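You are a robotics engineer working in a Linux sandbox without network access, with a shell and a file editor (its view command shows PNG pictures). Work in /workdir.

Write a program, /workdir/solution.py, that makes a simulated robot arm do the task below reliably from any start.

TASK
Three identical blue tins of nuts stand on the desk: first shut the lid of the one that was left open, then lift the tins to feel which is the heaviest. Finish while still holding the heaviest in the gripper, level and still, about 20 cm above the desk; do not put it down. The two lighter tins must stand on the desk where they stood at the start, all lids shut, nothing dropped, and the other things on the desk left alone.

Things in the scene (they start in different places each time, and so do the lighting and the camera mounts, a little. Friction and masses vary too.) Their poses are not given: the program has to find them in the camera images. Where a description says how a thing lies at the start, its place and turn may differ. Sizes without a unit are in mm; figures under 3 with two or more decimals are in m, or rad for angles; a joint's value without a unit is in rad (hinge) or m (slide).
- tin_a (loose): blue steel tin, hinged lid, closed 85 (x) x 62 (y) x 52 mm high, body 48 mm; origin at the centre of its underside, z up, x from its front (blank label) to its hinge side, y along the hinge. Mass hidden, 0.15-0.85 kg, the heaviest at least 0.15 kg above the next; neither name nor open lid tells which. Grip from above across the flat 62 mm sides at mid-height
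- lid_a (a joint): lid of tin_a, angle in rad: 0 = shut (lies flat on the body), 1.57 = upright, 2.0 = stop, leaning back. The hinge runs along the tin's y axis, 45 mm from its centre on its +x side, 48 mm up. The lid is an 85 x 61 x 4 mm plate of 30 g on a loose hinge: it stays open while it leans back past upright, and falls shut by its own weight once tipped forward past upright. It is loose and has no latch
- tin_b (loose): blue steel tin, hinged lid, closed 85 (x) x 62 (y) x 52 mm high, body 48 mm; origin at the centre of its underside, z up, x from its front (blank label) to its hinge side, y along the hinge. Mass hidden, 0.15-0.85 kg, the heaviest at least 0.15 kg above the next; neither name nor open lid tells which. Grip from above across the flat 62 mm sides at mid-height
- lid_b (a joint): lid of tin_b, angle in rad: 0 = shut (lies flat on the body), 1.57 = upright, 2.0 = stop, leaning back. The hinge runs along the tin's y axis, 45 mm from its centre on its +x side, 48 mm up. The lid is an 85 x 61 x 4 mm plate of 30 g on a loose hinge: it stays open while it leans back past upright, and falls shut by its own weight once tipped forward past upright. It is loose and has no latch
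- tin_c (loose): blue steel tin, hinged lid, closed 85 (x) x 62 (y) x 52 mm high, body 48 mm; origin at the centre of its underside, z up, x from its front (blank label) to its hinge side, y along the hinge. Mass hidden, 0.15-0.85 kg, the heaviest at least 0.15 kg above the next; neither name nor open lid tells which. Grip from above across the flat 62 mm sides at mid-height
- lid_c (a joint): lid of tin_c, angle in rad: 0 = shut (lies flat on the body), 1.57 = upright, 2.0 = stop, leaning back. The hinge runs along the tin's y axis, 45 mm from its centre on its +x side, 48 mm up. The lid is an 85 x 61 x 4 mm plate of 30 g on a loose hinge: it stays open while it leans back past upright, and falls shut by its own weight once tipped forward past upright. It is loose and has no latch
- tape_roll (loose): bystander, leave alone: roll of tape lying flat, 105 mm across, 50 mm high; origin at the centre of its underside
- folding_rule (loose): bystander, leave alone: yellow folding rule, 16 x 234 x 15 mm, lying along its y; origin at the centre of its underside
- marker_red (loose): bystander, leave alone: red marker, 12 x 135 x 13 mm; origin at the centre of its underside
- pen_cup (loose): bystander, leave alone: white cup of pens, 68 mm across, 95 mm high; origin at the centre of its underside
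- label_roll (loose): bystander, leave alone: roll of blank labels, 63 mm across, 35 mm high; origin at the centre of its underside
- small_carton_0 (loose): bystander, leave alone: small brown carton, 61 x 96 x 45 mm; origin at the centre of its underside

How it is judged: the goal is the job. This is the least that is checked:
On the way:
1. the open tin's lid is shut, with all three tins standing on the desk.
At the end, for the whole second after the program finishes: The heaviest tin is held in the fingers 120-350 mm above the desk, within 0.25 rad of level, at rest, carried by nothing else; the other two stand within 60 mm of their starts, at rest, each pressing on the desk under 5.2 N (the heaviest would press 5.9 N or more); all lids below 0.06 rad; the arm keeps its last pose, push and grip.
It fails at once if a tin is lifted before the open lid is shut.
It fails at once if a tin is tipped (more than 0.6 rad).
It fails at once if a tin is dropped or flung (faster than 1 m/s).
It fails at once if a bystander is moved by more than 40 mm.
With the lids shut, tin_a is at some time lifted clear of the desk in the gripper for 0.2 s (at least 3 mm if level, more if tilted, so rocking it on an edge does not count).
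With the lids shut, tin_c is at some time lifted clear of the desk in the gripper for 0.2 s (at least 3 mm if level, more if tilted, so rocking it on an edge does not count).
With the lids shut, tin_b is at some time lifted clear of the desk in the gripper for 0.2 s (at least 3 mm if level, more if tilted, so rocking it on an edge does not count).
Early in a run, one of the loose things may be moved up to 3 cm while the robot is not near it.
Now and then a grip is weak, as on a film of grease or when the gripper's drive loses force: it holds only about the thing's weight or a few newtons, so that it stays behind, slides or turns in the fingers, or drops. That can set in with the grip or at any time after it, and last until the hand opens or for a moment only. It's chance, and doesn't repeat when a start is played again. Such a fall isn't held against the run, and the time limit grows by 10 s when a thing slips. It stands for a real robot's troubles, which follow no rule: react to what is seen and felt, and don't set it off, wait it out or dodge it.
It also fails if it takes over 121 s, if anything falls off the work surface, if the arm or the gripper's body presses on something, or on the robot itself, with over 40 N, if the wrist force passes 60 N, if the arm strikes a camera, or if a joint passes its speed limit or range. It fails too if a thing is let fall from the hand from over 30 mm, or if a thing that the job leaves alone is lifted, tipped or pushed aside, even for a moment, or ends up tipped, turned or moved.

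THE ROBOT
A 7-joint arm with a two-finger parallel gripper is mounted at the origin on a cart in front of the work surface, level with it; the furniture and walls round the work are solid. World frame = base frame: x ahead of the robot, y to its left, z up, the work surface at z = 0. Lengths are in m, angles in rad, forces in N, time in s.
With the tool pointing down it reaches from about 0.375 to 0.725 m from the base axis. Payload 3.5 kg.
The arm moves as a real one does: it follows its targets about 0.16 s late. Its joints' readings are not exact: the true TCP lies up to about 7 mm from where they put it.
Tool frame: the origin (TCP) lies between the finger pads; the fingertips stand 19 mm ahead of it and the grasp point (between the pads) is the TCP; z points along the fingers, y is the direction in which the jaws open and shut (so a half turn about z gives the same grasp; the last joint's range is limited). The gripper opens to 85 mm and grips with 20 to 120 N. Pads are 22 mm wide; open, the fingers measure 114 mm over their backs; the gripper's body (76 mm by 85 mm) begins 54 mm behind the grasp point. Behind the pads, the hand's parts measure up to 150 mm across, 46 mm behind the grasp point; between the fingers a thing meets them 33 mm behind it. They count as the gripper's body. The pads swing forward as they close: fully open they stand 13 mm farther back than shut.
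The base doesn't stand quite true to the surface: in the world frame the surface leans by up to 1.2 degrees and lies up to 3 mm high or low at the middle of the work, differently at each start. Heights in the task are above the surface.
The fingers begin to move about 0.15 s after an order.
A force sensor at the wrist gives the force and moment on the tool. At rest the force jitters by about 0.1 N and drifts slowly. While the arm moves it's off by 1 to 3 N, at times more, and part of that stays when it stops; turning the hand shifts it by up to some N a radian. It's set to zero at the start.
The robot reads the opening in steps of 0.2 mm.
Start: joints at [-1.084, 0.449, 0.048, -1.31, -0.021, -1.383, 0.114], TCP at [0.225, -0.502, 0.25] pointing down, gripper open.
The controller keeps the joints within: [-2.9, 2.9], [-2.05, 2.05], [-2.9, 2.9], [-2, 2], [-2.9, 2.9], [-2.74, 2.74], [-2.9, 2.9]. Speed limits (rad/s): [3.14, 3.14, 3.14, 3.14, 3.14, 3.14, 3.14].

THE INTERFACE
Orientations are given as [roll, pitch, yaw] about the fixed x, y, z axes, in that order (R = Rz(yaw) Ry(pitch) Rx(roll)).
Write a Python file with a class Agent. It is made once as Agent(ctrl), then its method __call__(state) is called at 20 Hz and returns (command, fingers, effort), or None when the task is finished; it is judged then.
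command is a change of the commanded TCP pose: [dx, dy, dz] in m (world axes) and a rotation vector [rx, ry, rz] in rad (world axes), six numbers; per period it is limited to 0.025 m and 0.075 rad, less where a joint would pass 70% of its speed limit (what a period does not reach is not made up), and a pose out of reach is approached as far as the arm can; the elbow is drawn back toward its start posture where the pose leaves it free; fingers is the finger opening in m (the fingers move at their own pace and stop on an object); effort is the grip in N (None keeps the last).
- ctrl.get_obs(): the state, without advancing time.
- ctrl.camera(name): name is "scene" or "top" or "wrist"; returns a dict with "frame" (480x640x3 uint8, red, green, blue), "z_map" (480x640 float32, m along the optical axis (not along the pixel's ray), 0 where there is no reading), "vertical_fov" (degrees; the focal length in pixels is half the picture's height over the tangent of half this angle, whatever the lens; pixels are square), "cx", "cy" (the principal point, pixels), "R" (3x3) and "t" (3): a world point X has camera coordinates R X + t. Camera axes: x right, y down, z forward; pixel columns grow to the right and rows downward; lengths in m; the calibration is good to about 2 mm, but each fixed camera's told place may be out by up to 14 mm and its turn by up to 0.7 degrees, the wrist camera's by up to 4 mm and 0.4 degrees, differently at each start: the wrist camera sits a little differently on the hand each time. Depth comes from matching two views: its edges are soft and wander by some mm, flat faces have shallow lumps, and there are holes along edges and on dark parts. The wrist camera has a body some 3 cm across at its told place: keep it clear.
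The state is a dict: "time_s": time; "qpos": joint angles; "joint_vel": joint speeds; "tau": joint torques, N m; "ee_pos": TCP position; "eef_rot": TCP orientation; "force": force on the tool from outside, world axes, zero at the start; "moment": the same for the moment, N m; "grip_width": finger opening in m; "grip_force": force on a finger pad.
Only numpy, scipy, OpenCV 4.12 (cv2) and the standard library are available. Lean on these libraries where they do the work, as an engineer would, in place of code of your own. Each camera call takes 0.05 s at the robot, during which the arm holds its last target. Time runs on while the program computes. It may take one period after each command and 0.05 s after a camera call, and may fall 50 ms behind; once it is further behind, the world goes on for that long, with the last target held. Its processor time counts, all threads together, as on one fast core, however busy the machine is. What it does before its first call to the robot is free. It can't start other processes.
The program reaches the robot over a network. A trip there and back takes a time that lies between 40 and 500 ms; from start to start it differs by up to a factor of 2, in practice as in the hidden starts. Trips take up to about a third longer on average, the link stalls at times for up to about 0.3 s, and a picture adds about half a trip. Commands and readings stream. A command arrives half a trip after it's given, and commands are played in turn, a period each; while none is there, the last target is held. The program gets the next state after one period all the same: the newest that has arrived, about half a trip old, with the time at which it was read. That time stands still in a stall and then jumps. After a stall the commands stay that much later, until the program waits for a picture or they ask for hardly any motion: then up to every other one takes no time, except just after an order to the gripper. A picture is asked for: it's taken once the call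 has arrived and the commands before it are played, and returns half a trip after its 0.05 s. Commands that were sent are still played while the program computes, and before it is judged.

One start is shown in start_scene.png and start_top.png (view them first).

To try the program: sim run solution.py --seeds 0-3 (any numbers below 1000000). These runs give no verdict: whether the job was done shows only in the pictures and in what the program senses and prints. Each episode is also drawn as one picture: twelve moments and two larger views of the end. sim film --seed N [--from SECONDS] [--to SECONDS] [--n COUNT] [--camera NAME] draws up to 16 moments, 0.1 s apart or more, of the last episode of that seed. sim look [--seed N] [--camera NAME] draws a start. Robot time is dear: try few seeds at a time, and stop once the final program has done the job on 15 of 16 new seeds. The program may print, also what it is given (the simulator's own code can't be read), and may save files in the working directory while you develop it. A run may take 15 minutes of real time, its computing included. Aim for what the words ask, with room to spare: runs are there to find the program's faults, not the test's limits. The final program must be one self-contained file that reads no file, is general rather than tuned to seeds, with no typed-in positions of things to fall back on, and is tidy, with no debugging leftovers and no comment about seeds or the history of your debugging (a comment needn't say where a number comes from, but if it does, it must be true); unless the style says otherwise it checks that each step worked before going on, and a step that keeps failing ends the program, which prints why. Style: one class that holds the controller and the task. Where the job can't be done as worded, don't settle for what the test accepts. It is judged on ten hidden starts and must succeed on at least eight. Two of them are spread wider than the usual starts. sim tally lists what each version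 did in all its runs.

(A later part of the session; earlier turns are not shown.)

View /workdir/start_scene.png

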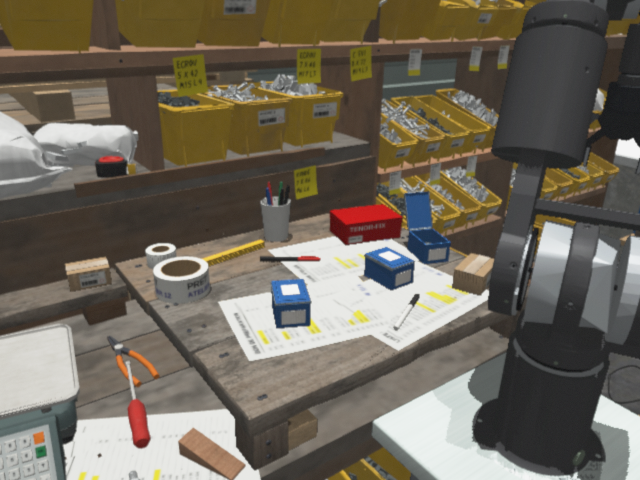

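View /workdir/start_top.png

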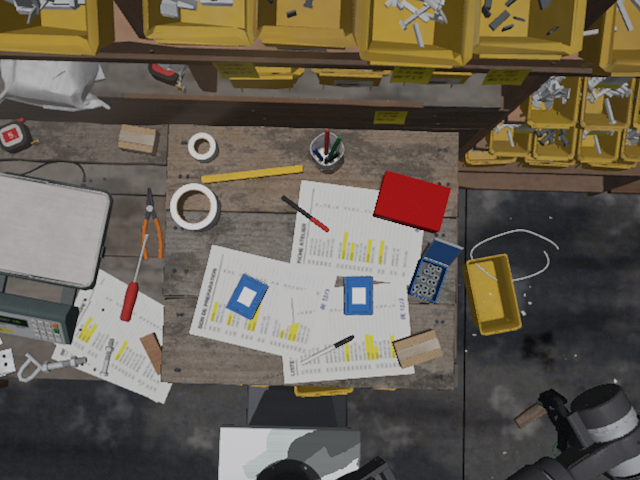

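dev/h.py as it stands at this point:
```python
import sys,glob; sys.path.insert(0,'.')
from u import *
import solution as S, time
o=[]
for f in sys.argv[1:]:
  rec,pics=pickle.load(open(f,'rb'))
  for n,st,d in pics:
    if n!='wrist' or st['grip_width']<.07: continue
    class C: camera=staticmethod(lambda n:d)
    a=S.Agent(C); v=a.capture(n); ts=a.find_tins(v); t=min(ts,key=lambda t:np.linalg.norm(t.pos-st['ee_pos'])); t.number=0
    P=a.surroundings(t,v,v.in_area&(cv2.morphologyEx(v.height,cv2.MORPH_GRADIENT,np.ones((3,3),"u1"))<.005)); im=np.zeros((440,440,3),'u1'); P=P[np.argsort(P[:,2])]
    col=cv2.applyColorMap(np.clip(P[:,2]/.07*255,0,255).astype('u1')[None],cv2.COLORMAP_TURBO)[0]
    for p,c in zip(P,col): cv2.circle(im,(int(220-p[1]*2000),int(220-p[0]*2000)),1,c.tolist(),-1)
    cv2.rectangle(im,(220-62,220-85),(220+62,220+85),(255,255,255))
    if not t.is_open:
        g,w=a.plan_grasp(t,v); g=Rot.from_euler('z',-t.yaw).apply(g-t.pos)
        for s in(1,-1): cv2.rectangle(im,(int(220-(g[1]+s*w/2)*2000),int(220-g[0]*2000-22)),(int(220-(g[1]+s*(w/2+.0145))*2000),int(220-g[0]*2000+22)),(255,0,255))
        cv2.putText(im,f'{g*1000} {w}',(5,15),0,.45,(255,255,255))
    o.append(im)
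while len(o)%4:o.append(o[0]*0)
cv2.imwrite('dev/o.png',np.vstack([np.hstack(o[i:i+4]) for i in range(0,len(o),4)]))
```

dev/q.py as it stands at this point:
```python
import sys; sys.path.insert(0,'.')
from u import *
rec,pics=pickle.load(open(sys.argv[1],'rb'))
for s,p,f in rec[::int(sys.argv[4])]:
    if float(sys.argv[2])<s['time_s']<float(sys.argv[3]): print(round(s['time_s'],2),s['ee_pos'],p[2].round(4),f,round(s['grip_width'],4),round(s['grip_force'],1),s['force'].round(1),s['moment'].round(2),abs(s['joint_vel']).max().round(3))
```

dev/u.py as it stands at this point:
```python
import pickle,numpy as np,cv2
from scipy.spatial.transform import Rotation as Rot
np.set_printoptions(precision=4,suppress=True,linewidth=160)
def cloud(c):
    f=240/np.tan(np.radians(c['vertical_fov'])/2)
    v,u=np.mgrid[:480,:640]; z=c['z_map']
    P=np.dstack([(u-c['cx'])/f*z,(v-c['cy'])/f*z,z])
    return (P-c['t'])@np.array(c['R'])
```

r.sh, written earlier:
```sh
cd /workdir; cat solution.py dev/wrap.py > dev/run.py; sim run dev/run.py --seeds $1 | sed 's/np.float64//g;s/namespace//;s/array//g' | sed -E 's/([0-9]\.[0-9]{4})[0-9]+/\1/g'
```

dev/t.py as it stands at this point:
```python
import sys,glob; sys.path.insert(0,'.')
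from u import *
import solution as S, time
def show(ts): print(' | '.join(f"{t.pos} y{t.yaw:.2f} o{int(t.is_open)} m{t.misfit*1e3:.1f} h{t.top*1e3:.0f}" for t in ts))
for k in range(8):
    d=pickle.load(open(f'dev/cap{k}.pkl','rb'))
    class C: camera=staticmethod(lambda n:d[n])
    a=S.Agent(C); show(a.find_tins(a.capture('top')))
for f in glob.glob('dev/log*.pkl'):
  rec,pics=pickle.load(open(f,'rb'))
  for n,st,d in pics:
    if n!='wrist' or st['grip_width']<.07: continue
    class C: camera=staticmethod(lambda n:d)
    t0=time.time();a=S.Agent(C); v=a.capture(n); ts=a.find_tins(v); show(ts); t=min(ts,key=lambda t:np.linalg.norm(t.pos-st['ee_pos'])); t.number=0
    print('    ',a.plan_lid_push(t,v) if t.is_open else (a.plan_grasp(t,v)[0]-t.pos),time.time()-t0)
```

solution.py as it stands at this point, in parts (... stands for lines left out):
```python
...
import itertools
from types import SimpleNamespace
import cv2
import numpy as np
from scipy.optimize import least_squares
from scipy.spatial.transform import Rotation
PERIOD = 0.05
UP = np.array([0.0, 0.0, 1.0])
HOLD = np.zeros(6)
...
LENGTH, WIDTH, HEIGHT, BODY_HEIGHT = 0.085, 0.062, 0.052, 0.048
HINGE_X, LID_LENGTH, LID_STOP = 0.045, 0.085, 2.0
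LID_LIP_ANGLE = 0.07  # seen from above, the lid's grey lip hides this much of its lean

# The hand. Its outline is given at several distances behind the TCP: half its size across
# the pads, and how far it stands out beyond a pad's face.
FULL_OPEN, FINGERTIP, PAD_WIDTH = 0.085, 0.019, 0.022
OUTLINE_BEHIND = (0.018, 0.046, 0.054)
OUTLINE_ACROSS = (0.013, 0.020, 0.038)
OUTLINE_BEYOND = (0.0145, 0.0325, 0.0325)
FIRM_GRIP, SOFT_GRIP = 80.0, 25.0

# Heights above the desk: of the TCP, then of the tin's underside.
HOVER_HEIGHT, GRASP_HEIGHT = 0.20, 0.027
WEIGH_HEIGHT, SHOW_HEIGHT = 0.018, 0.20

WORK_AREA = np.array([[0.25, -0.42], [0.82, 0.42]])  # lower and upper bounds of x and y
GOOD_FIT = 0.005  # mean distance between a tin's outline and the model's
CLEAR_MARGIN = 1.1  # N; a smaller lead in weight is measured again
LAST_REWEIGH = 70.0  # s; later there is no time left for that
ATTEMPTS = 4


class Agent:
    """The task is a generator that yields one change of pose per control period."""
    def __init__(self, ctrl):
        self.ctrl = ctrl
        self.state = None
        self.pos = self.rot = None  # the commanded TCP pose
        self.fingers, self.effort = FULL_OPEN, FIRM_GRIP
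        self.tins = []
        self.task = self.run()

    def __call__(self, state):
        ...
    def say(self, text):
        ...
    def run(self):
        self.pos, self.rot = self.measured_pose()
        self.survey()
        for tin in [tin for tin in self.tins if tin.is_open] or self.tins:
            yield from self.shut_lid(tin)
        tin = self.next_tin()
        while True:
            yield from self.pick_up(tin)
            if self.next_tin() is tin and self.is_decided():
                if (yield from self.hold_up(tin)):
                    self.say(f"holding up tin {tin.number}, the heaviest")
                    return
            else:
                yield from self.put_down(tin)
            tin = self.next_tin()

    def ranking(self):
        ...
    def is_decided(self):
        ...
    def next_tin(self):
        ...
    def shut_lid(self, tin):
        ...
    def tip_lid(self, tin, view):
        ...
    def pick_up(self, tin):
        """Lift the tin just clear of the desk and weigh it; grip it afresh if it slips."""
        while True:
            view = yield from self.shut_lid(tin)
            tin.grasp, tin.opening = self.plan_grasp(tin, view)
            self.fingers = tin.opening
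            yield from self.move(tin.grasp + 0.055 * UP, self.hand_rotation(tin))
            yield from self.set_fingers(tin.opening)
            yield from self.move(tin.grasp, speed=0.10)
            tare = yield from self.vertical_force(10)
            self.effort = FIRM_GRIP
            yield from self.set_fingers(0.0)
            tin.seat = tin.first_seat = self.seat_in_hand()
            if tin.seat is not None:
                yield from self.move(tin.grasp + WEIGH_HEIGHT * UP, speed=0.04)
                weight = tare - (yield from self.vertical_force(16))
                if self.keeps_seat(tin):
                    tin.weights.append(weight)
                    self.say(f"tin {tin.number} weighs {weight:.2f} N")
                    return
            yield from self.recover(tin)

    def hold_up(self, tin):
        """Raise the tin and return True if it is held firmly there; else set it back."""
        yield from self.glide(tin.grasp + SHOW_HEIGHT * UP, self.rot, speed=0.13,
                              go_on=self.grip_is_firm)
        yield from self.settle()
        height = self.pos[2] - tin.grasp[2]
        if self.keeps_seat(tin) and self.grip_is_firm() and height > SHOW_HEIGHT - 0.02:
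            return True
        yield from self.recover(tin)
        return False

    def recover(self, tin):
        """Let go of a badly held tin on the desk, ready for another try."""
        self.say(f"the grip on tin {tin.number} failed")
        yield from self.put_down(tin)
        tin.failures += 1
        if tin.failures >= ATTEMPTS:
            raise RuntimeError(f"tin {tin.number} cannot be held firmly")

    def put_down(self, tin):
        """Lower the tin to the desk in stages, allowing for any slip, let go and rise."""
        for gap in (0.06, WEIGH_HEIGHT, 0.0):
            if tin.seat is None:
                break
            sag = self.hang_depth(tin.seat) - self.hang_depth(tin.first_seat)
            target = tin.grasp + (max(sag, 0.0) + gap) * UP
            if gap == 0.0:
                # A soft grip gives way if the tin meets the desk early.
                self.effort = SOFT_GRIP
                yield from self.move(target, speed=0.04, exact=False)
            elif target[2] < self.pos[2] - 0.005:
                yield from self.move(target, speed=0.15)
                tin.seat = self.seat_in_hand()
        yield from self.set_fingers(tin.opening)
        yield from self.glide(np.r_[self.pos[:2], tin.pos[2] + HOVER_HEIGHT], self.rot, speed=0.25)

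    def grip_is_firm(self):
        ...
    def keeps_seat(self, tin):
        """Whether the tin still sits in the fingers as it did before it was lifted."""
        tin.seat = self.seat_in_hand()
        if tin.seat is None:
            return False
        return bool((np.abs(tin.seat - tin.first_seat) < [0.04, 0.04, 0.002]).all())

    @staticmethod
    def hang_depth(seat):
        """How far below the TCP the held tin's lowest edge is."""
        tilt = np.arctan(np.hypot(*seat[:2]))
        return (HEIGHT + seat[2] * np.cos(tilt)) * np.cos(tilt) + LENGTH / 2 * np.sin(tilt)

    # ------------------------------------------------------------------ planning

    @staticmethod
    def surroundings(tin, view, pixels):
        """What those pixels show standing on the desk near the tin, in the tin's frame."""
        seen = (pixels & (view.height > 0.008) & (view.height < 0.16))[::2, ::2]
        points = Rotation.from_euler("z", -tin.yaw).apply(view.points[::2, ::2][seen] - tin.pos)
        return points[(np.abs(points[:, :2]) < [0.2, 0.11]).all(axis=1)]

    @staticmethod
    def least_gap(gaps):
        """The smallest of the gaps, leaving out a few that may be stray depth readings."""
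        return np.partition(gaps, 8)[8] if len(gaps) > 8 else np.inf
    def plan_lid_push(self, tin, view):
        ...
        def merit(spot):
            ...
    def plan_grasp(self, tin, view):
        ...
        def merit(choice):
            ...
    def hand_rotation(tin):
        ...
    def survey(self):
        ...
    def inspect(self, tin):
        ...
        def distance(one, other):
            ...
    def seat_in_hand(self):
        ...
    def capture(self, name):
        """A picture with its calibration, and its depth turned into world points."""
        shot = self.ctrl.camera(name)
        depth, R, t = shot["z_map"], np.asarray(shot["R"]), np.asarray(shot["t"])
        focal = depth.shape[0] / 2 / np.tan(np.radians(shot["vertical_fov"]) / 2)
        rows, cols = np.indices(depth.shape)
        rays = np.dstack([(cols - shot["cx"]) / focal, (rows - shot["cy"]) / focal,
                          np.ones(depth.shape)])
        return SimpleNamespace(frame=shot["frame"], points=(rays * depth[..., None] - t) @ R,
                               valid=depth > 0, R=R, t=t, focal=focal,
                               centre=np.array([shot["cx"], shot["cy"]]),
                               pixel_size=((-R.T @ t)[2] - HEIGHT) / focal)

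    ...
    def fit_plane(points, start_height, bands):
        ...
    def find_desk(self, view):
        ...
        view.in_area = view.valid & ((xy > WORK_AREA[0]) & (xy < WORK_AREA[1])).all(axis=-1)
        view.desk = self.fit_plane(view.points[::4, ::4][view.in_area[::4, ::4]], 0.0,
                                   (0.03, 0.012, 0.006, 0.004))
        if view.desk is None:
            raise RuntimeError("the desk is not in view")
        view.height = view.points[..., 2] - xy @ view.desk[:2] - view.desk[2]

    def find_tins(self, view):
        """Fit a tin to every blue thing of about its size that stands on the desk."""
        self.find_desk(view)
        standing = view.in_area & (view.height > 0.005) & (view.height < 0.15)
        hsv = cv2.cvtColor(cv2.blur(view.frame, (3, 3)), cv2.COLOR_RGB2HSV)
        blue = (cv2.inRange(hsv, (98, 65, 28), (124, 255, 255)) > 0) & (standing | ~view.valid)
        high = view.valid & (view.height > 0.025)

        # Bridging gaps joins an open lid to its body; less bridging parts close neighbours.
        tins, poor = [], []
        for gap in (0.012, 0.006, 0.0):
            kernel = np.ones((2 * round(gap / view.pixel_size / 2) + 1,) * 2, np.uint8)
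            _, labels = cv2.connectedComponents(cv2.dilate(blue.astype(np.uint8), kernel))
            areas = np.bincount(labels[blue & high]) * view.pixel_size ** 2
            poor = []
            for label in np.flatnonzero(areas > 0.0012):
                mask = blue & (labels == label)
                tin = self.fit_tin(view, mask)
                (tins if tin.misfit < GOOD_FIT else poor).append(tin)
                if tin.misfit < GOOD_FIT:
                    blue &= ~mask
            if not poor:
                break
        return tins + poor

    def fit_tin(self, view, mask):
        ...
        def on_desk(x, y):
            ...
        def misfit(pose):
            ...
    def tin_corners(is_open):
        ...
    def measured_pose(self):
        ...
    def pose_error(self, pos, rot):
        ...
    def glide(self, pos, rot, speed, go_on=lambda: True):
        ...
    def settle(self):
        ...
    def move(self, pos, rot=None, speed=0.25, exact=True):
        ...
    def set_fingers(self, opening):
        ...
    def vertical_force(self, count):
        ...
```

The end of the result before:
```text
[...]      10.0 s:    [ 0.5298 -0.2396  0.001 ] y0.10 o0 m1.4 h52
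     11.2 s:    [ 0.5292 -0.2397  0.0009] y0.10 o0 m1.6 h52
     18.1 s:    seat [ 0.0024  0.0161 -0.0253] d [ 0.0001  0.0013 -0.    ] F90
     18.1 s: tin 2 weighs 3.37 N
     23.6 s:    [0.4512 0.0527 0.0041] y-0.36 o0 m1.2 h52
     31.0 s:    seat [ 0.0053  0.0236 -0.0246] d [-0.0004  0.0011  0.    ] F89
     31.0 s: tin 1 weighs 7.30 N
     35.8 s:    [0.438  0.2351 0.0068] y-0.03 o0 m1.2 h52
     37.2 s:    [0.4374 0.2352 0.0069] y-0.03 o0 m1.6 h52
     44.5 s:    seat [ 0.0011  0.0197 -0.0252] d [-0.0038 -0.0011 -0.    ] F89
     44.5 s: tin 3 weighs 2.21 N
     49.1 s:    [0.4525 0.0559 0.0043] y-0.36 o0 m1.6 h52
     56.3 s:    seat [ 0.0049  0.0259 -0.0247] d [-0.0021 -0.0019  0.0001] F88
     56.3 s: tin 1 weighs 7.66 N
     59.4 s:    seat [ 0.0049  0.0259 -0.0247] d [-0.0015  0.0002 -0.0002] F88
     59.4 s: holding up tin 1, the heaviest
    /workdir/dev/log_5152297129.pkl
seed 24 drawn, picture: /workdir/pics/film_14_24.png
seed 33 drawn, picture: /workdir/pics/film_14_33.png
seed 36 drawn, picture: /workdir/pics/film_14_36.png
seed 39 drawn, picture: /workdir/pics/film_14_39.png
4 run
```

```bash
cd /workdir; python3 dev/h.py dev/log_5149184252.pkl; python3 dev/q.py dev/log_5149184252.pkl 28.5 35 3; sim film --seed 33 --from 5.5 --to 11.5 --n 12
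```

View /workdir/dev/o.png

View /workdir/pics/film_14_36.png

```text
28.52 [ 0.5074 -0.0148  0.0361] 0.0361 0.085 0.085 0.0 [-0.   0.5 -0.4] [ 0.01  0.01 -0.01] 0.005
28.69 [ 0.5073 -0.0148  0.036 ] 0.0361 0.085 0.085 0.0 [-0.2  0.5 -0.2] [-0.01  0.    0.  ] 0.005
28.83 [ 0.5072 -0.0148  0.0359] 0.0361 0.085 0.085 0.0 [-0.1  0.8 -0.3] [-0.01 -0.   -0.  ] 0.004
28.99 [ 0.5071 -0.0148  0.0358] 0.0361 0.0 0.085 0.0 [-0.1  0.5 -0.3] [ 0.01 -0.01 -0.01] 0.004
29.12 [ 0.5071 -0.0148  0.0358] 0.0361 0.0 0.085 0.0 [-0.1  0.6 -0.3] [0.02 0.   0.01] 0.004
29.28 [ 0.507  -0.0148  0.0358] 0.0361 0.0 0.085 0.0 [-0.1  0.6 -0.4] [0.   0.01 0.01] 0.003
29.44 [ 0.507  -0.0147  0.0358] 0.0361 0.0 0.067 0.3 [0.1 0.9 0.7] [ 0.1  -0.03  0.  ] 0.011
29.58 [ 0.508  -0.0134  0.0362] 0.0361 0.0 0.061 89.0 [0.7 1.4 2.7] [-0.04  0.06  0.01] 0.032
29.74 [ 0.5079 -0.0133  0.0362] 0.0363 0.0 0.061 89.0 [0.4 0.7 3.6] [-0.15 -0.05  0.03] 0.006
30.26 [ 0.5074 -0.0146  0.0359] 0.0391 0.0 0.0619 6.5 [0.5 0.8 0.2] [ 0.03 -0.03 -0.01] 0.004
30.41 [ 0.5073 -0.0148  0.0359] 0.0442 0.0 0.0619 6.5 [0.3 0.5 0.1] [ 0.02 -0.03  0.01] 0.002
30.55 [ 0.5071 -0.015   0.036 ] 0.0496 0.0 0.0619 6.4 [ 0.2  0.5 -0.8] [ 0.01 -0.04 -0.  ] 0.032
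30.71 [ 0.5067 -0.0151  0.0392] 0.0534 0.0 0.0609 89.1 [-0.2  0.4  0.5] [ 0.04  0.01 -0.02] 0.069
30.85 [ 0.5065 -0.0155  0.0438] 0.0541 0.0 0.0609 89.0 [ 0.   0.4 -1.5] [-0.   -0.01 -0.  ] 0.066
31.01 [ 0.5066 -0.0156  0.0487] 0.0541 0.0 0.0609 89.0 [ 0.3  0.  -1.6] [-0.01 -0.01  0.01] 0.057
31.13 [ 0.507  -0.0154  0.052 ] 0.0541 0.0 0.0609 89.0 [ 0.1  0.5 -1.9] [-0.01 -0.    0.  ] 0.037
31.29 [ 0.5072 -0.0151  0.0537] 0.0541 0.0 0.0609 89.0 [ 0.1  0.3 -1.7] [ 0.01  0.   -0.01] 0.007
31.46 [ 0.5073 -0.0148  0.0539] 0.0541 0.0 0.0609 89.0 [ 0.1  0.5 -1.7] [-0. -0.  0.] 0.002
31.61 [ 0.5073 -0.0148  0.054 ] 0.0541 0.0 0.0609 89.0 [ 0.1  0.3 -1.7] [-0.    0.   -0.01] 0.001
31.75 [ 0.5073 -0.0148  0.054 ] 0.0541 0.0 0.0609 89.0 [ 0.1  0.3 -1.7] [ 0.   -0.    0.01] 0.002
31.91 [ 0.5073 -0.0148  0.054 ] 0.0541 0.0 0.0609 89.0 [-0.   0.2 -1.6] [-0.01  0.    0.01] 0.001
32.06 [ 0.5074 -0.0148  0.054 ] 0.0541 0.0 0.0609 89.0 [ 0.   0.2 -1.8] [0.01 0.01 0.  ] 0.002
32.58 [ 0.5074 -0.0148  0.0541] 0.0532 0.0 0.0609 89.0 [-0.2  0.2 -1.7] [-0.01  0.01 -0.01] 0.001
32.72 [ 0.5074 -0.0148  0.0541] 0.0491 0.0 0.0609 89.0 [-0.   0.2 -1.7] [ 0.   -0.01  0.  ] 0.001
32.88 [ 0.5074 -0.0148  0.0541] 0.0436 0.0 0.0609 89.0 [-0.   0.2 -1.7] [ 0. -0. -0.] 0.001
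33.03 [ 0.5086 -0.0147  0.0536] 0.0395 0.0 0.0609 89.0 [ 0.1  0.4 -1.5] [-0.   -0.   -0.01] 0.057
33.18 [ 0.5089 -0.0147  0.0488] 0.0386 0.0 0.0609 89.0 [ 0.5  0.5 -1.3] [-0.    0.01  0.01] 0.079
33.33 [ 0.508  -0.0148  0.043 ] 0.0386 0.0 0.0609 89.0 [ 0.   0.4 -2. ] [-0.01  0.   -0.01] 0.061
33.48 [ 0.5076 -0.0148  0.0398] 0.0386 0.0 0.0609 89.0 [ 0.3  0.4 -1.6] [ 0.01  0.01 -0.01] 0.027
33.62 [ 0.5076 -0.0148  0.0389] 0.0386 0.085 0.0609 89.0 [0.1 0.2 0.9] [-0.07  0.14 -0.01] 0.005
33.77 [ 0.5077 -0.0149  0.0389] 0.0386 0.085 0.0609 89.3 [-0.3  0.2  2.6] [-0.12  0.26 -0.  ] 0.009
33.86 [ 0.5077 -0.0149  0.0389] 0.0386 0.085 0.0609 89.5 [-0.3  0.6  3.5] [-0.13  0.32 -0.01] 0.006
34.08 [ 0.5075 -0.0147  0.0384] 0.0386 0.085 0.0702 0.0 [-0.   0.5 -0.3] [-0.01  0.01  0.01] 0.004
34.23 [ 0.5074 -0.0147  0.0383] 0.0423 0.085 0.085 0.0 [-0.   0.3 -0.3] [-0. -0. -0.] 0.002
34.38 [ 0.5074 -0.0148  0.0383] 0.0607 0.085 0.085 0.0 [ 0.2  0.3 -0.4] [-0. -0.  0.] 0.001
34.53 [ 0.5074 -0.0148  0.0383] 0.0911 0.085 0.085 0.0 [-0.   0.3 -0.2] [-0.01 -0.01 -0.  ] 0.004
34.68 [ 0.5057 -0.015   0.0395] 0.1276 0.085 0.085 0.0 [ 0.5  0.4 -1.3] [ 0.   -0.   -0.01] 0.166
34.83 [ 0.5059 -0.0155  0.054 ] 0.1628 0.085 0.085 0.0 [0.7 0.8 0.3] [ 0.01 -0.01 -0.01] 0.32
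34.97 [ 0.5065 -0.0161  0.0793] 0.1898 0.085 0.085 0.0 [0.4 0.5 0.1] [-0.01 -0.    0.  ] 0.481
picture: /workdir/pics/part_0_33.png
```

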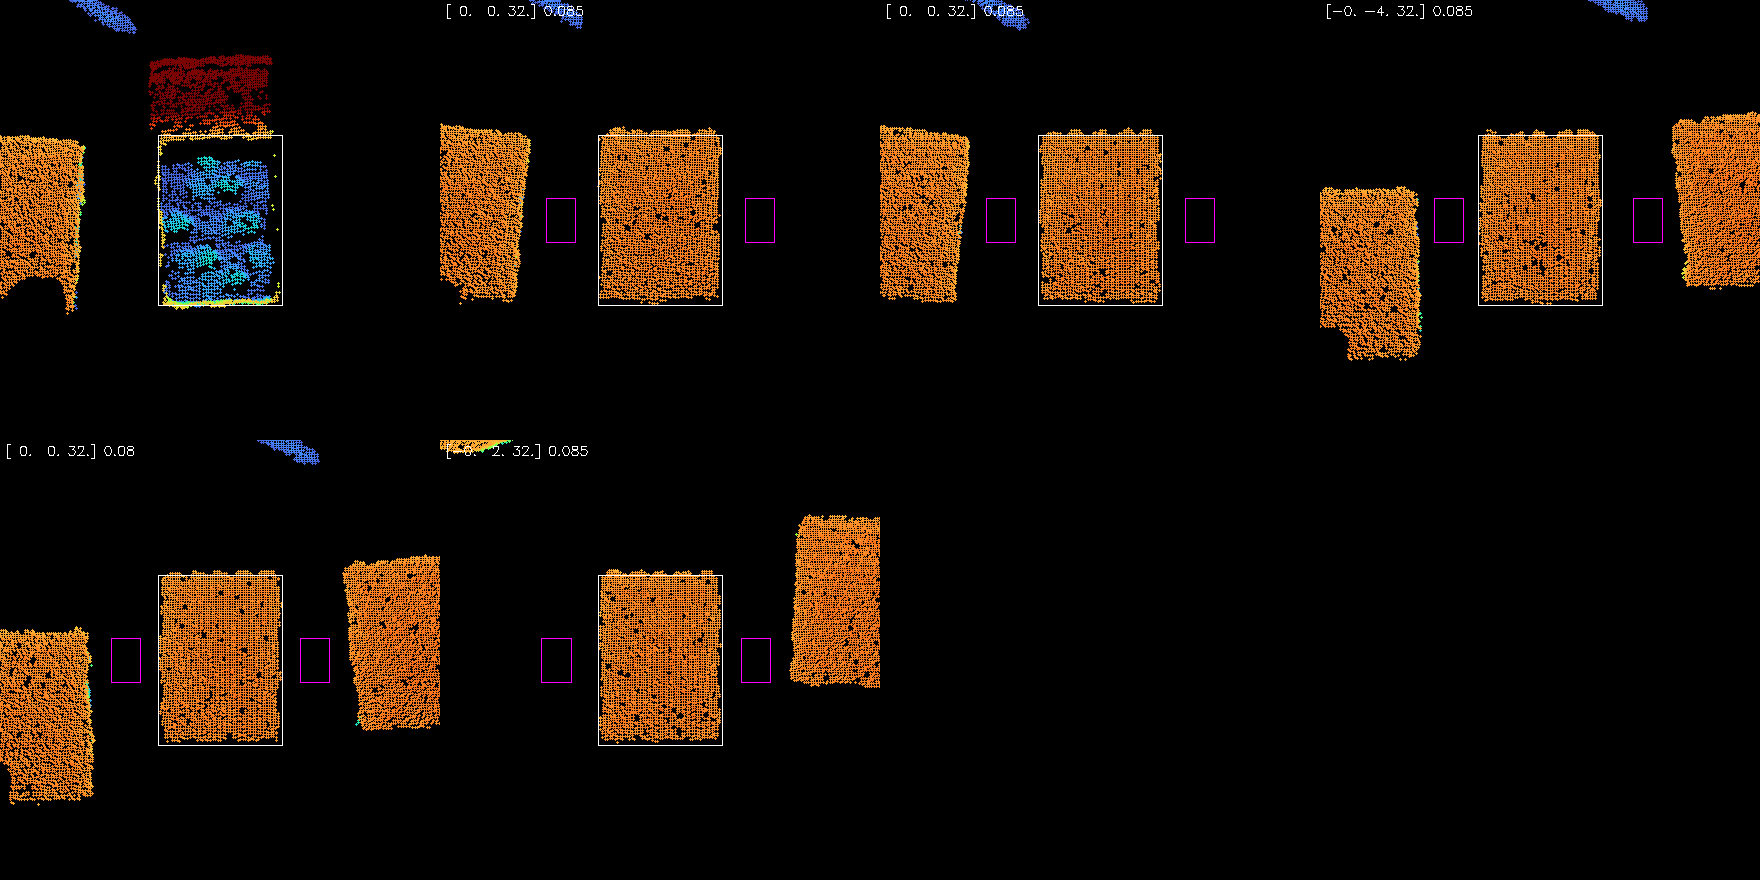

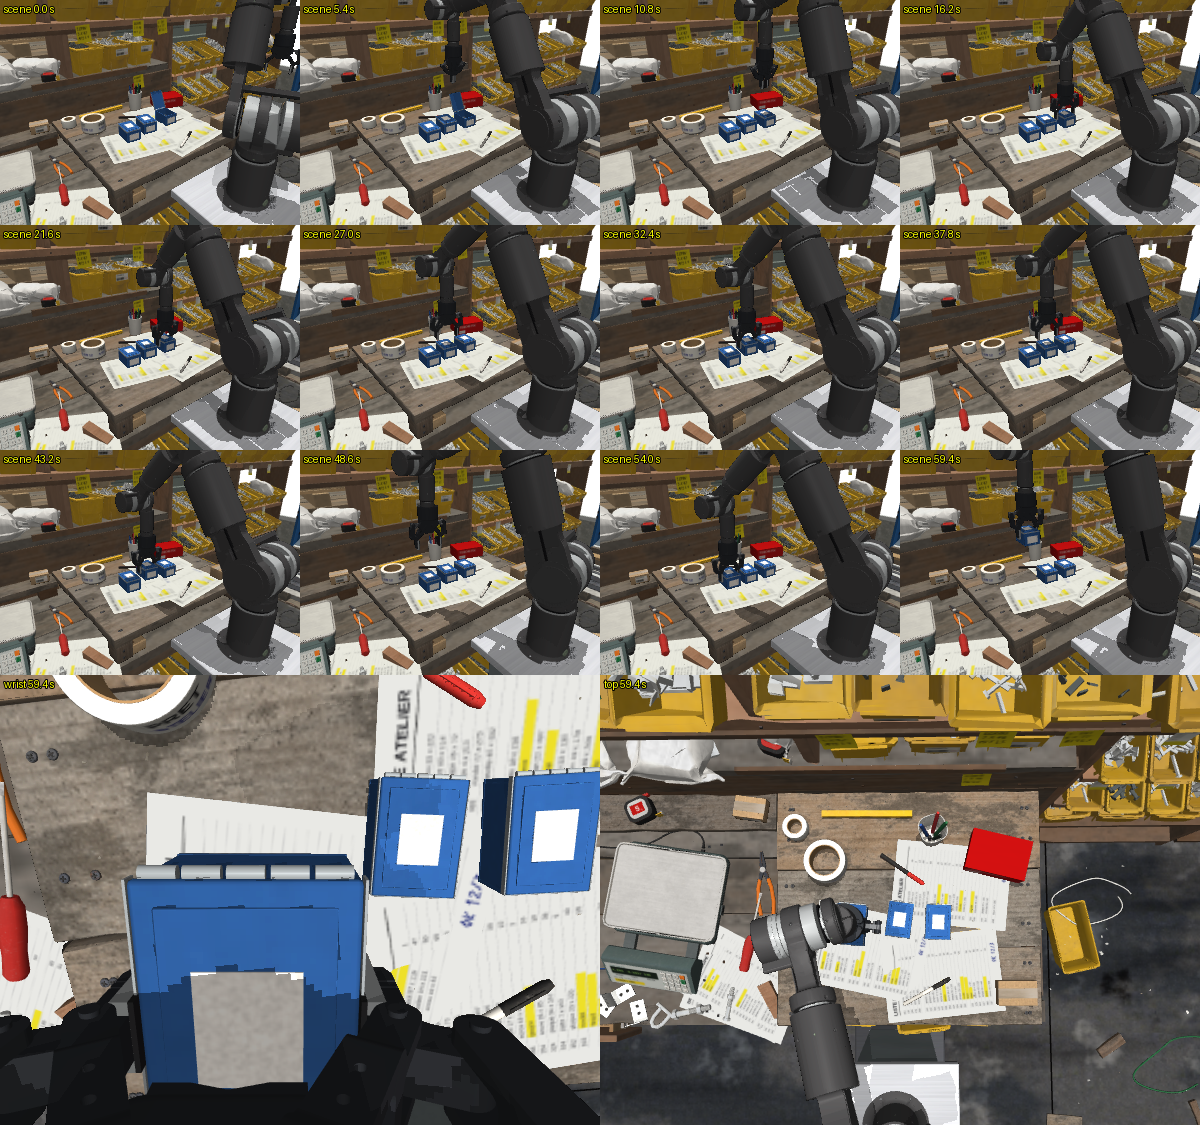

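```bash
cd /workdir; python3 - <<'E'
s=open('solution.py').read()
s=s.replace("FIRM_GRIP, SOFT_GRIP = 80.0, 25.0","FIRM_GRIP, LIGHT_GRIP = 70.0, 22.0")
s=s.replace("FULL_OPEN, FIRM_GRIP\n","FULL_OPEN, LIGHT_GRIP\n")
s=s.replace('''            self.effort = FIRM_GRIP
            yield from self.set_fingers(0.0)
''','''            # A light grip gives way if the tin meets the desk early on its way back down.
            self.effort = FIRM_GRIP if tin.failures > 1 else LIGHT_GRIP
            yield from self.set_fingers(0.0)
''')
s=s.replace('''                # A soft grip gives way if the tin meets the desk early.
                self.effort = SOFT_GRIP
''','')
s=s.replace('''set it back."""
''','''set it back."""
        self.effort = FIRM_GRIP
        deadline = self.state["time_s"] + 2.0
        while not self.grip_is_firm() and self.state["time_s"] < deadline:
            yield HOLD
''')
open('solution.py','w').write(s)
E
mv dev/log*pkl dev/old; sh dev/r.sh 41,44
```

View /workdir/pics/part_0_33.png

```text
seed 41: ran (66.33 s, 0.13 s of it while the program computed)
  peaks (forces smoothed over 0.04 s; joint_speed as a share of its limit): {'wrist_N': 11.94, 'joint_speed': 0.28}
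  printed:
      0.0 s:    [0.5374 0.2232 0.0024] y0.24 o0 m2.6 h48 | [ 0.5096 -0.1089  0.006 ] y0.30 o0 m2.3 h46 | [0.4115 0.1016 0.0037] y0.58 o1 m1.5 h60
      4.9 s:    [0.4221 0.0936 0.0064] y0.60 o1 m1.4 h64
      4.9 s: shutting the lid of tin 1
      4.9 s:    push [0.1094 0.     0.1053]
     11.5 s:    [0.4207 0.0927 0.0066] y0.59 o0 m2.1 h52
     13.0 s:    [0.421  0.093  0.0064] y0.59 o0 m1.6 h52
     20.5 s:    seat [ 0.0252 -0.0202 -0.0251] d [-0.0005  0.0008  0.    ] F25
     20.5 s: tin 1 weighs 4.90 N
     25.6 s:    [0.5749 0.2134 0.0051] y0.26 o0 m1.1 h52
     27.2 s:    [0.5751 0.2134 0.0054] y0.26 o0 m1.3 h52
     34.6 s:    seat [ 0.0149 -0.0222 -0.0257] d [0.0006 0.0004 0.0001] F26
     34.6 s: tin 3 weighs 8.61 N
     40.2 s:    [ 0.5189 -0.1166  0.0114] y0.30 o0 m1.6 h52
     47.6 s:    seat [ 0.0201 -0.0218 -0.0251] d [0.0001 0.0006 0.0001] F24
     47.6 s: tin 2 weighs 2.58 N
     53.4 s:    [0.5752 0.2137 0.0054] y0.26 o0 m1.3 h52
     60.6 s:    seat [ 0.0167 -0.0237 -0.0258] d [-0.0011  0.0011  0.0001] F26
     60.6 s: tin 3 weighs 8.12 N
     64.4 s:    seat [ 0.0167 -0.0237 -0.0258] d [-0.0015  0.0016  0.0003] F87
     64.4 s: holding up tin 3, the heaviest
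    /workdir/dev/log_5292983755.pkl
seed 44: ran (54.14 s)
  peaks (forces smoothed over 0.04 s; joint_speed as a share of its limit): {'wrist_N': 13.13, 'joint_speed': 0.52}
  printed:
      0.0 s:    [ 0.5282  0.1793 -0.0088] y-0.30 o0 m2.0 h49 | [ 0.471  -0.2237 -0.0041] y0.05 o1 m1.7 h40 | [ 0.473  -0.0703 -0.0062] y0.38 o0 m1.5 h48
      3.4 s:    [ 0.453  -0.2253  0.0076] y-0.00 o1 m1.6 h45
      3.4 s: shutting the lid of tin 2
      3.4 s:    push [0.1094 0.     0.1053]
      9.9 s:    [ 0.4528 -0.2249  0.0074] y-0.00 o0 m1.3 h52
     11.4 s:    [ 0.4526 -0.2249  0.0072] y0.00 o0 m1.4 h52
     19.4 s:    seat [ 0.0055 -0.0129 -0.0247] d [-0.0002  0.0004  0.    ] F26
     19.4 s: tin 2 weighs 4.14 N
     25.5 s:    [ 0.4336 -0.0832  0.005 ] y0.36 o0 m1.3 h52
     27.2 s:    [ 0.4336 -0.0831  0.0044] y0.37 o0 m1.2 h52
     34.8 s:    seat [ 0.0128 -0.0145 -0.0245] d [-0.0003  0.0009 -0.    ] F25
     34.8 s: tin 1 weighs 1.83 N
     40.5 s:    [0.5155 0.1771 0.0014] y-0.31 o0 m1.1 h52
     48.4 s:    seat [-0.0029 -0.0073 -0.0248] d [0.0002 0.0006 0.0001] F25
     48.4 s: tin 3 weighs 5.79 N
     52.2 s:    seat [-0.0029 -0.0073 -0.0248] d [-0.0015  0.0008  0.0004] F87
     52.2 s: holding up tin 3, the heaviest
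    /workdir/dev/log_5278514606.pkl
seed 41 drawn, picture: /workdir/pics/film_16_41.png
seed 44 drawn, picture: /workdir/pics/film_16_44.png
2 run
```

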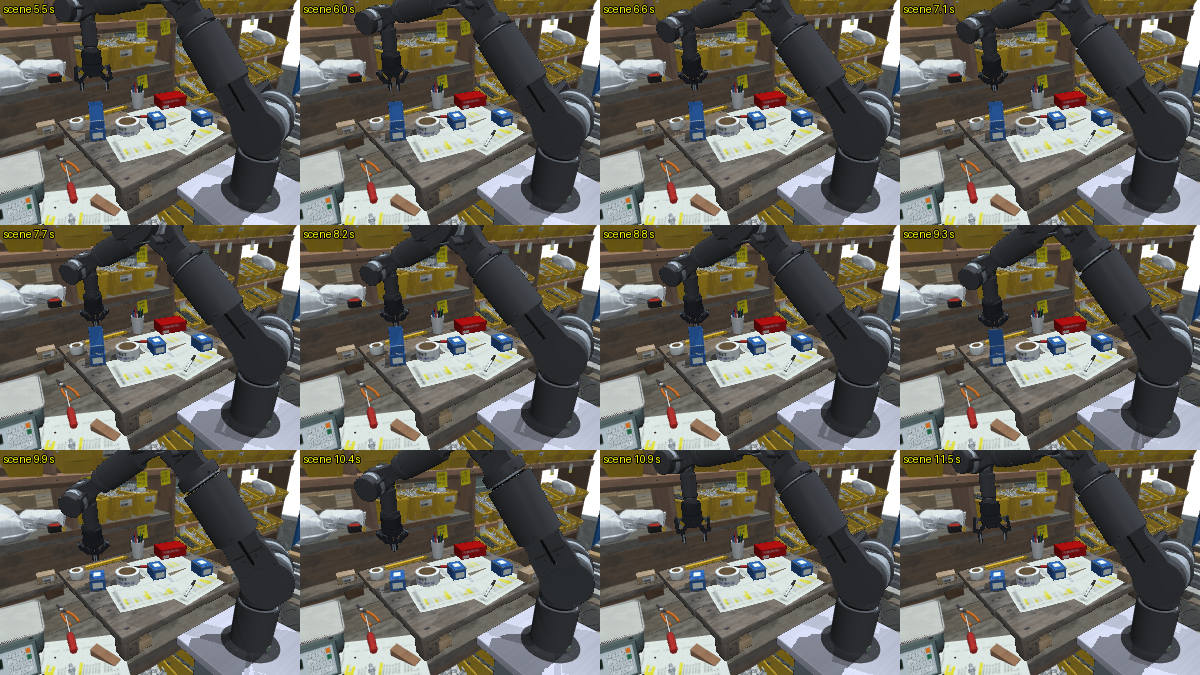

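```bash
cd /workdir; python3 - <<'E'
s=open('solution.py').read()
s=s.replace('''        shot = self.ctrl.camera(name)
''','''        shot = self.ctrl.camera(name)
        self.state = self.ctrl.get_obs()
''')
s=s.replace('''            else:
                yield from self.put_down(tin)
''','''            else:
                yield from self.put_down(tin)
                yield from self.shut_lid(tin)  # confirms that it stands, with its lid shut
''')
s=s.replace("CLEAR_MARGIN = 1.1","CLEAR_MARGIN = 1.0")
s=s.replace('''            target = tin.grasp + (max(sag, 0.0) + gap) * UP
''','''            target = tin.grasp + (max(sag, 0.0) + gap) * UP
''')
s=s.replace('''"""Raise the tin and return True if it is held firmly there; else set it back."""''','''"""Tighten the grip and raise the tin; True if it stays firmly held, else set it back."""''')
s=s.replace('''                (tins if tin.misfit < GOOD_FIT else poor).append(tin)
                if tin.misfit < GOOD_FIT:
                    blue &= ~mask
''','''                if tin.misfit < GOOD_FIT:
                    tins.append(tin)
                    blue &= ~mask
                else:
                    poor.append(tin)
''').replace("tins, poor = [], []","tins = []")
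open('solution.py','w').write(s)
E
cp dev/wrap.py dev/wrap0.py; cat >> dev/wrap.py <<'E'
    _ks=keeps_seat
    def keeps_seat(s,t):
        r=s._ks(t)
        if s.pos[2]>.15 and not getattr(s,'faked',0): s.faked=1; return False
        return r
E
mv dev/log*pkl dev/old; sh dev/r.sh 22,34; cp dev/wrap0.py dev/wrap.py
```

```text
seed 22: ran (96.19 s, 0.71 s of it while the program computed)
  peaks (forces smoothed over 0.04 s; joint_speed as a share of its limit): {'wrist_N': 13.06, 'joint_speed': 0.37}
  printed:
      0.2 s:    [0.5621 0.0315 0.0035] y-0.13 o1 m1.1 h61 | [ 0.488  -0.2513  0.0049] y0.15 o0 m2.6 h47 | [0.3875 0.2286 0.0037] y0.19 o0 m2.0 h47
      6.0 s:    [0.5623 0.032  0.0027] y-0.14 o1 m1.4 h62
      6.0 s: shutting the lid of tin 1
      6.0 s:    push [0.1094 0.     0.1053]
     12.6 s:    [0.5612 0.0324 0.0027] y-0.12 o0 m1.8 h52
     14.1 s:    [0.5612 0.0325 0.0027] y-0.12 o0 m1.7 h52
     21.3 s:    seat [ 0.0156 -0.0102 -0.0247] d [-0.0017  0.001   0.    ] F25
     21.3 s: tin 1 weighs 3.71 N
     25.2 s:    [0.5615 0.0323 0.0027] y-0.12 o0 m1.6 h52
     27.3 s:    [0.388  0.2271 0.0019] y0.19 o0 m1.6 h52
     34.5 s:    seat [ 0.0177 -0.0072 -0.0249] d [-0.0007  0.0012  0.0002] F26
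     34.5 s: tin 2 weighs 7.79 N
     38.4 s:    [0.3879 0.2268 0.002 ] y0.19 o0 m1.6 h52
     41.7 s:    [ 0.4777 -0.2374  0.0048] y0.15 o0 m1.6 h52
     49.0 s:    seat [ 0.0175 -0.0067 -0.0249] d [-0.0005 -0.0005  0.    ] F26
     49.0 s: tin 3 weighs 2.18 N
     53.0 s:    [ 0.4771 -0.2367  0.0047] y0.15 o0 m1.8 h52
     56.2 s:    [0.3881 0.2264 0.002 ] y0.19 o0 m1.7 h52
     63.5 s:    seat [ 0.0181 -0.0072 -0.0249] d [-0.0076 -0.0013  0.0186] F25
     63.5 s: the grip on tin 2 failed
     66.4 s:    [0.3881 0.2264 0.002 ] y0.19 o0 m1.7 h52
     73.5 s:    seat [ 0.0158 -0.0068 -0.0251] d [0.0006 0.0006 0.    ] F26
     73.5 s: tin 2 weighs 7.97 N
     76.8 s:    seat [ 0.0158 -0.0068 -0.0251] d [0.0006 0.0006 0.0004] F87
     76.8 s: the grip on tin 2 failed
     84.6 s:    [0.3887 0.226  0.002 ] y0.20 o0 m1.6 h52
     91.6 s:    seat [ 0.0171 -0.0073 -0.0248] d [-0.0002  0.0008  0.    ] F77
     91.6 s: tin 2 weighs 7.54 N
     94.7 s:    seat [ 0.0171 -0.0073 -0.0248] d [-0.0004  0.0012  0.0001] F78
     94.7 s: holding up tin 2, the heaviest
    /workdir/dev/log_5491091706.pkl
seed 34: ran (69.9 s, 0.5 s of it while the program computed)
  peaks (forces smoothed over 0.04 s; joint_speed as a share of its limit): {'wrist_N': 12.49, 'joint_speed': 0.29}
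  printed:
      0.2 s:    [ 0.4412 -0.2296 -0.0106] y0.07 o0 m2.8 h48 | [ 0.4356  0.2216 -0.0121] y0.08 o0 m3.2 h47 | [ 0.5067  0.0048 -0.0114] y-0.15 o1 m31.0 h84
      4.8 s:    [0.504  0.0083 0.0007] y-0.05 o1 m1.1 h68
      4.8 s: shutting the lid of tin 3
      4.8 s:    push [0.1094 0.     0.1053]
     10.9 s:    [0.5024 0.009  0.0007] y-0.03 o0 m1.4 h52
     12.2 s:    [0.5027 0.0088 0.0006] y-0.03 o0 m1.2 h52
     19.9 s:    seat [ 0.0167 -0.     -0.0268] d [-0.0001  0.0003  0.0001] F27
     19.9 s: tin 3 weighs 4.26 N
     23.9 s:    [0.5029 0.0105 0.0006] y-0.03 o0 m1.1 h52
     25.8 s:    [0.4259 0.2422 0.0014] y0.09 o0 m0.8 h52
     33.0 s:    seat [ 0.0138  0.0024 -0.0273] d [ 0.     -0.0007  0.0001] F26
     33.0 s: tin 2 weighs 2.28 N
     36.8 s:    [0.4259 0.2434 0.0015] y0.09 o0 m1.1 h52
     39.9 s:    [ 0.4402 -0.215  -0.0001] y0.06 o0 m1.2 h52
     47.0 s:    seat [ 0.0189  0.0034 -0.0272] d [ 0.0011 -0.0031  0.0003] F26
     47.0 s: tin 1 weighs 8.20 N
     50.3 s:    seat [ 0.0189  0.0034 -0.0272] d [ 0.0016 -0.0029  0.0006] F87
     50.3 s: the grip on tin 1 failed
     58.1 s:    [ 0.4391 -0.2128 -0.0002] y0.06 o0 m1.3 h52
     65.0 s:    seat [ 0.0201  0.003  -0.0269] d [0.0005 0.0008 0.0001] F26
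     65.0 s: tin 1 weighs 8.08 N
     68.4 s:    seat [ 0.0201  0.003  -0.0269] d [-0.0005  0.001   0.0004] F87
     68.4 s: holding up tin 1, the heaviest
    /workdir/dev/log_5437323878.pkl
seed 22 drawn, picture: /workdir/pics/film_18_22.png
seed 34 drawn, picture: /workdir/pics/film_18_34.png
2 run
```

```bash
cd /workdir; cat > dev/k.py <<'E'
import sys,glob; sys.path.insert(0,'.')
from u import *
import solution as S
o=[]
for f in ['dev/log_5437323878.pkl','dev/old/log_5292983755.pkl']:
    d=pickle.load(open(f,'rb'))[1][0][2]
    class C: camera=staticmethod(lambda n:d); get_obs=staticmethod(lambda:0)
    a=S.Agent(C); v=a.capture('top'); a.find_desk(v)
    hsv=cv2.cvtColor(cv2.blur(v.frame,(3,3)),cv2.COLOR_RGB2HSV); h0=cv2.cvtColor(v.frame,cv2.COLOR_RGB2HSV)
    g=lambda m:cv2.cvtColor(m.astype('u1'),cv2.COLOR_GRAY2BGR)
    br=v.frame[...,2].astype(int)-v.frame[...,0]
    o.append(np.hstack([cv2.resize(x[190:330,190:450],None,fx=1.8,fy=1.8,interpolation=0) for x in (v.frame[...,::-1],g(cv2.inRange(hsv,(98,65,28),(124,255,255))),g(cv2.inRange(h0,(98,55,28),(124,255,255))),g(np.clip(v.height*3000,0,255)*v.valid))]))
cv2.imwrite('dev/o.png',np.vstack(o))
E
python3 dev/k.py
```

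View /workdir/dev/o.png

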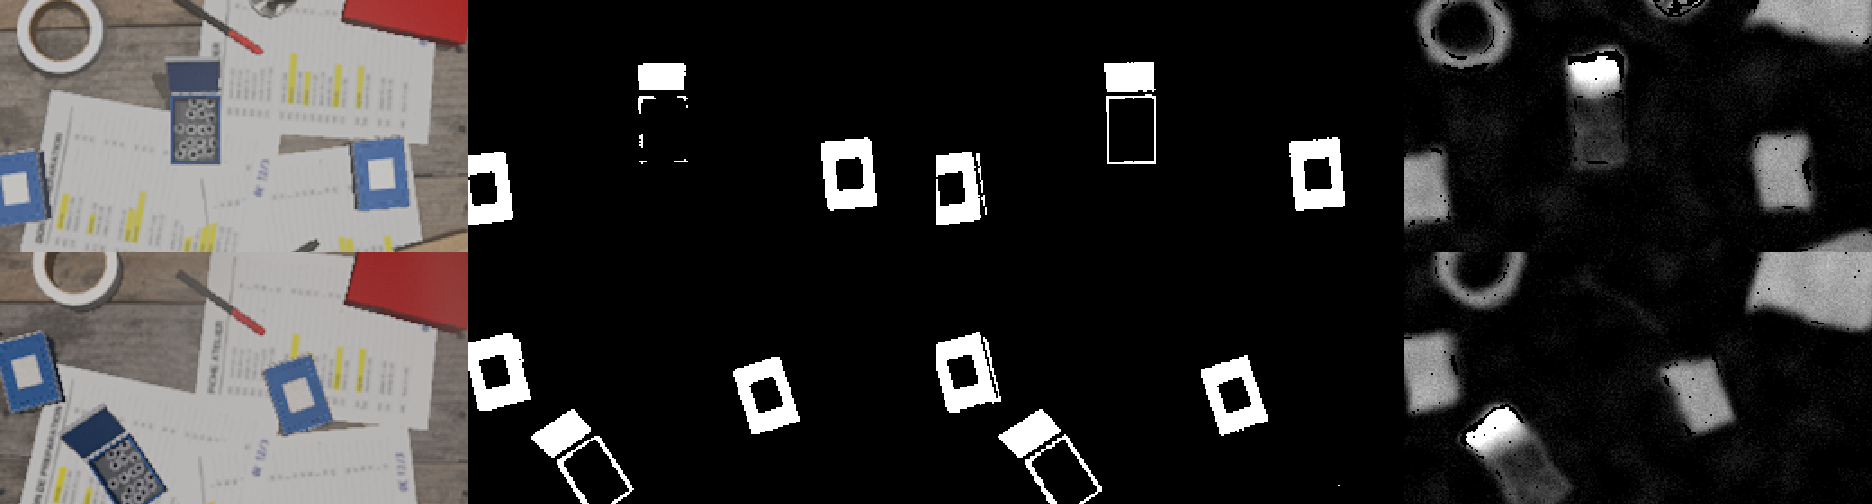

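```bash
cd /workdir; python3 - <<'E'
s=open('solution.py').read()
s=s.replace('''        hsv = cv2.cvtColor(cv2.blur(view.frame, (3, 3)), cv2.COLOR_RGB2HSV)
        blue = (cv2.inRange(hsv, (98, 65, 28),''','''        smooth = cv2.blur(view.frame, self.window(view, 0.0015))
        hsv = cv2.cvtColor(smooth, cv2.COLOR_RGB2HSV)
        blue = (cv2.inRange(hsv, (98, 55, 28),''')
s=s.replace("np.ones((2 * round(gap / view.pixel_size / 2) + 1,) * 2, np.uint8)","np.ones(self.window(view, gap), np.uint8)")
s=s.replace("areas > 0.0012","areas > 0.0008")
s=s.replace('''    def find_tins(self, view):''','''    @staticmethod
    def window(view, size):
        """The shape of an odd square of pixels that spans about that size on a tin."""
        return (2 * round(size / view.pixel_size / 2) + 1,) * 2

    def find_tins(self, view):''')
open('solution.py','w').write(s)
E
cat > dev/t.py <<'E'
import sys,glob; sys.path.insert(0,'.')
from u import *
import solution as S
def F(n,d):
    class C: camera=staticmethod(lambda n:d); get_obs=staticmethod(lambda:0)
    a=S.Agent(C); return a.find_tins(a.capture(n))
def show(ts): return ' '.join(f"o{int(t.is_open)}m{t.misfit*1e3:.1f}" for t in ts)
for k in range(8): print(show(F('top',pickle.load(open(f'dev/cap{k}.pkl','rb'))['top'])))
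for f in glob.glob('dev/**/log*.pkl',recursive=True):
  rec,pics=pickle.load(open(f,'rb'))
  print(show(F('top',pics[0][2])),'|',show([min(F(n,d),key=lambda t:np.linalg.norm(t.pos-st['ee_pos'])) for n,st,d in pics if n=='wrist' and st['grip_width']>.07]))
E
python3 dev/t.py
```

```text
o0m1.0 o0m1.2 o1m0.5
o1m1.0 o0m1.6 o0m1.6
o0m1.2 o1m1.7 o0m1.9
o1m1.1 o0m1.8 o0m1.5
o1m0.9 o0m1.5 o0m1.9
o0m1.5 o1m1.0 o0m1.1
o1m1.0 o0m0.9 o0m1.1
o1m0.9 o0m1.3 o0m0.9
o1m0.9 o0m2.3 o0m1.3 | o1m1.1 o0m1.0 o0m1.1 o0m1.0 o0m0.7 o0m1.0 o0m1.2 o0m1.2
o1m0.8 o0m1.8 o0m1.6 | o1m1.3 o0m1.6 o0m1.6 o0m1.5 o0m1.6 o0m1.6 o0m1.4 o0m1.7 o0m1.5 o0m1.6 o0m1.5
o1m1.0 o0m1.6 o0m1.6 | o1m1.3 o0m1.1 o0m1.1 o0m1.7 o0m1.4 o0m1.4
o1m0.9 o0m1.0 o0m1.7 | o1m1.1 o0m0.8 o0m0.9 o0m1.0 o0m0.9 o0m1.1
o1m1.1 o0m1.8 o0m1.5 | o1m1.4 o0m1.6 o0m1.5 o0m1.9 o0m1.5 o0m1.6
o0m1.0 o1m1.2 o0m1.1 | o1m1.6 o0m1.2 o0m1.3 o0m1.3 o0m1.2 o0m1.0
o1m0.8 o0m0.6 o0m1.0 | o1m1.4 o0m1.4 o0m1.3 o0m1.2 o0m1.3 o0m1.1
o1m0.9 o0m1.4 o0m2.0 | o1m1.5 o0m1.3 o0m1.5 o0m1.1 o0m1.1 o0m1.5 o0m1.6
o0m1.4 o0m1.6 o1m0.9 | o1m1.4 o0m2.0 o0m1.6 o0m1.1 o0m1.1 o0m1.5 o0m1.2
o0m1.0 o1m2.1 o0m1.6 | o1m1.3 o0m0.9 o0m1.4 o0m1.6 o0m1.0
```

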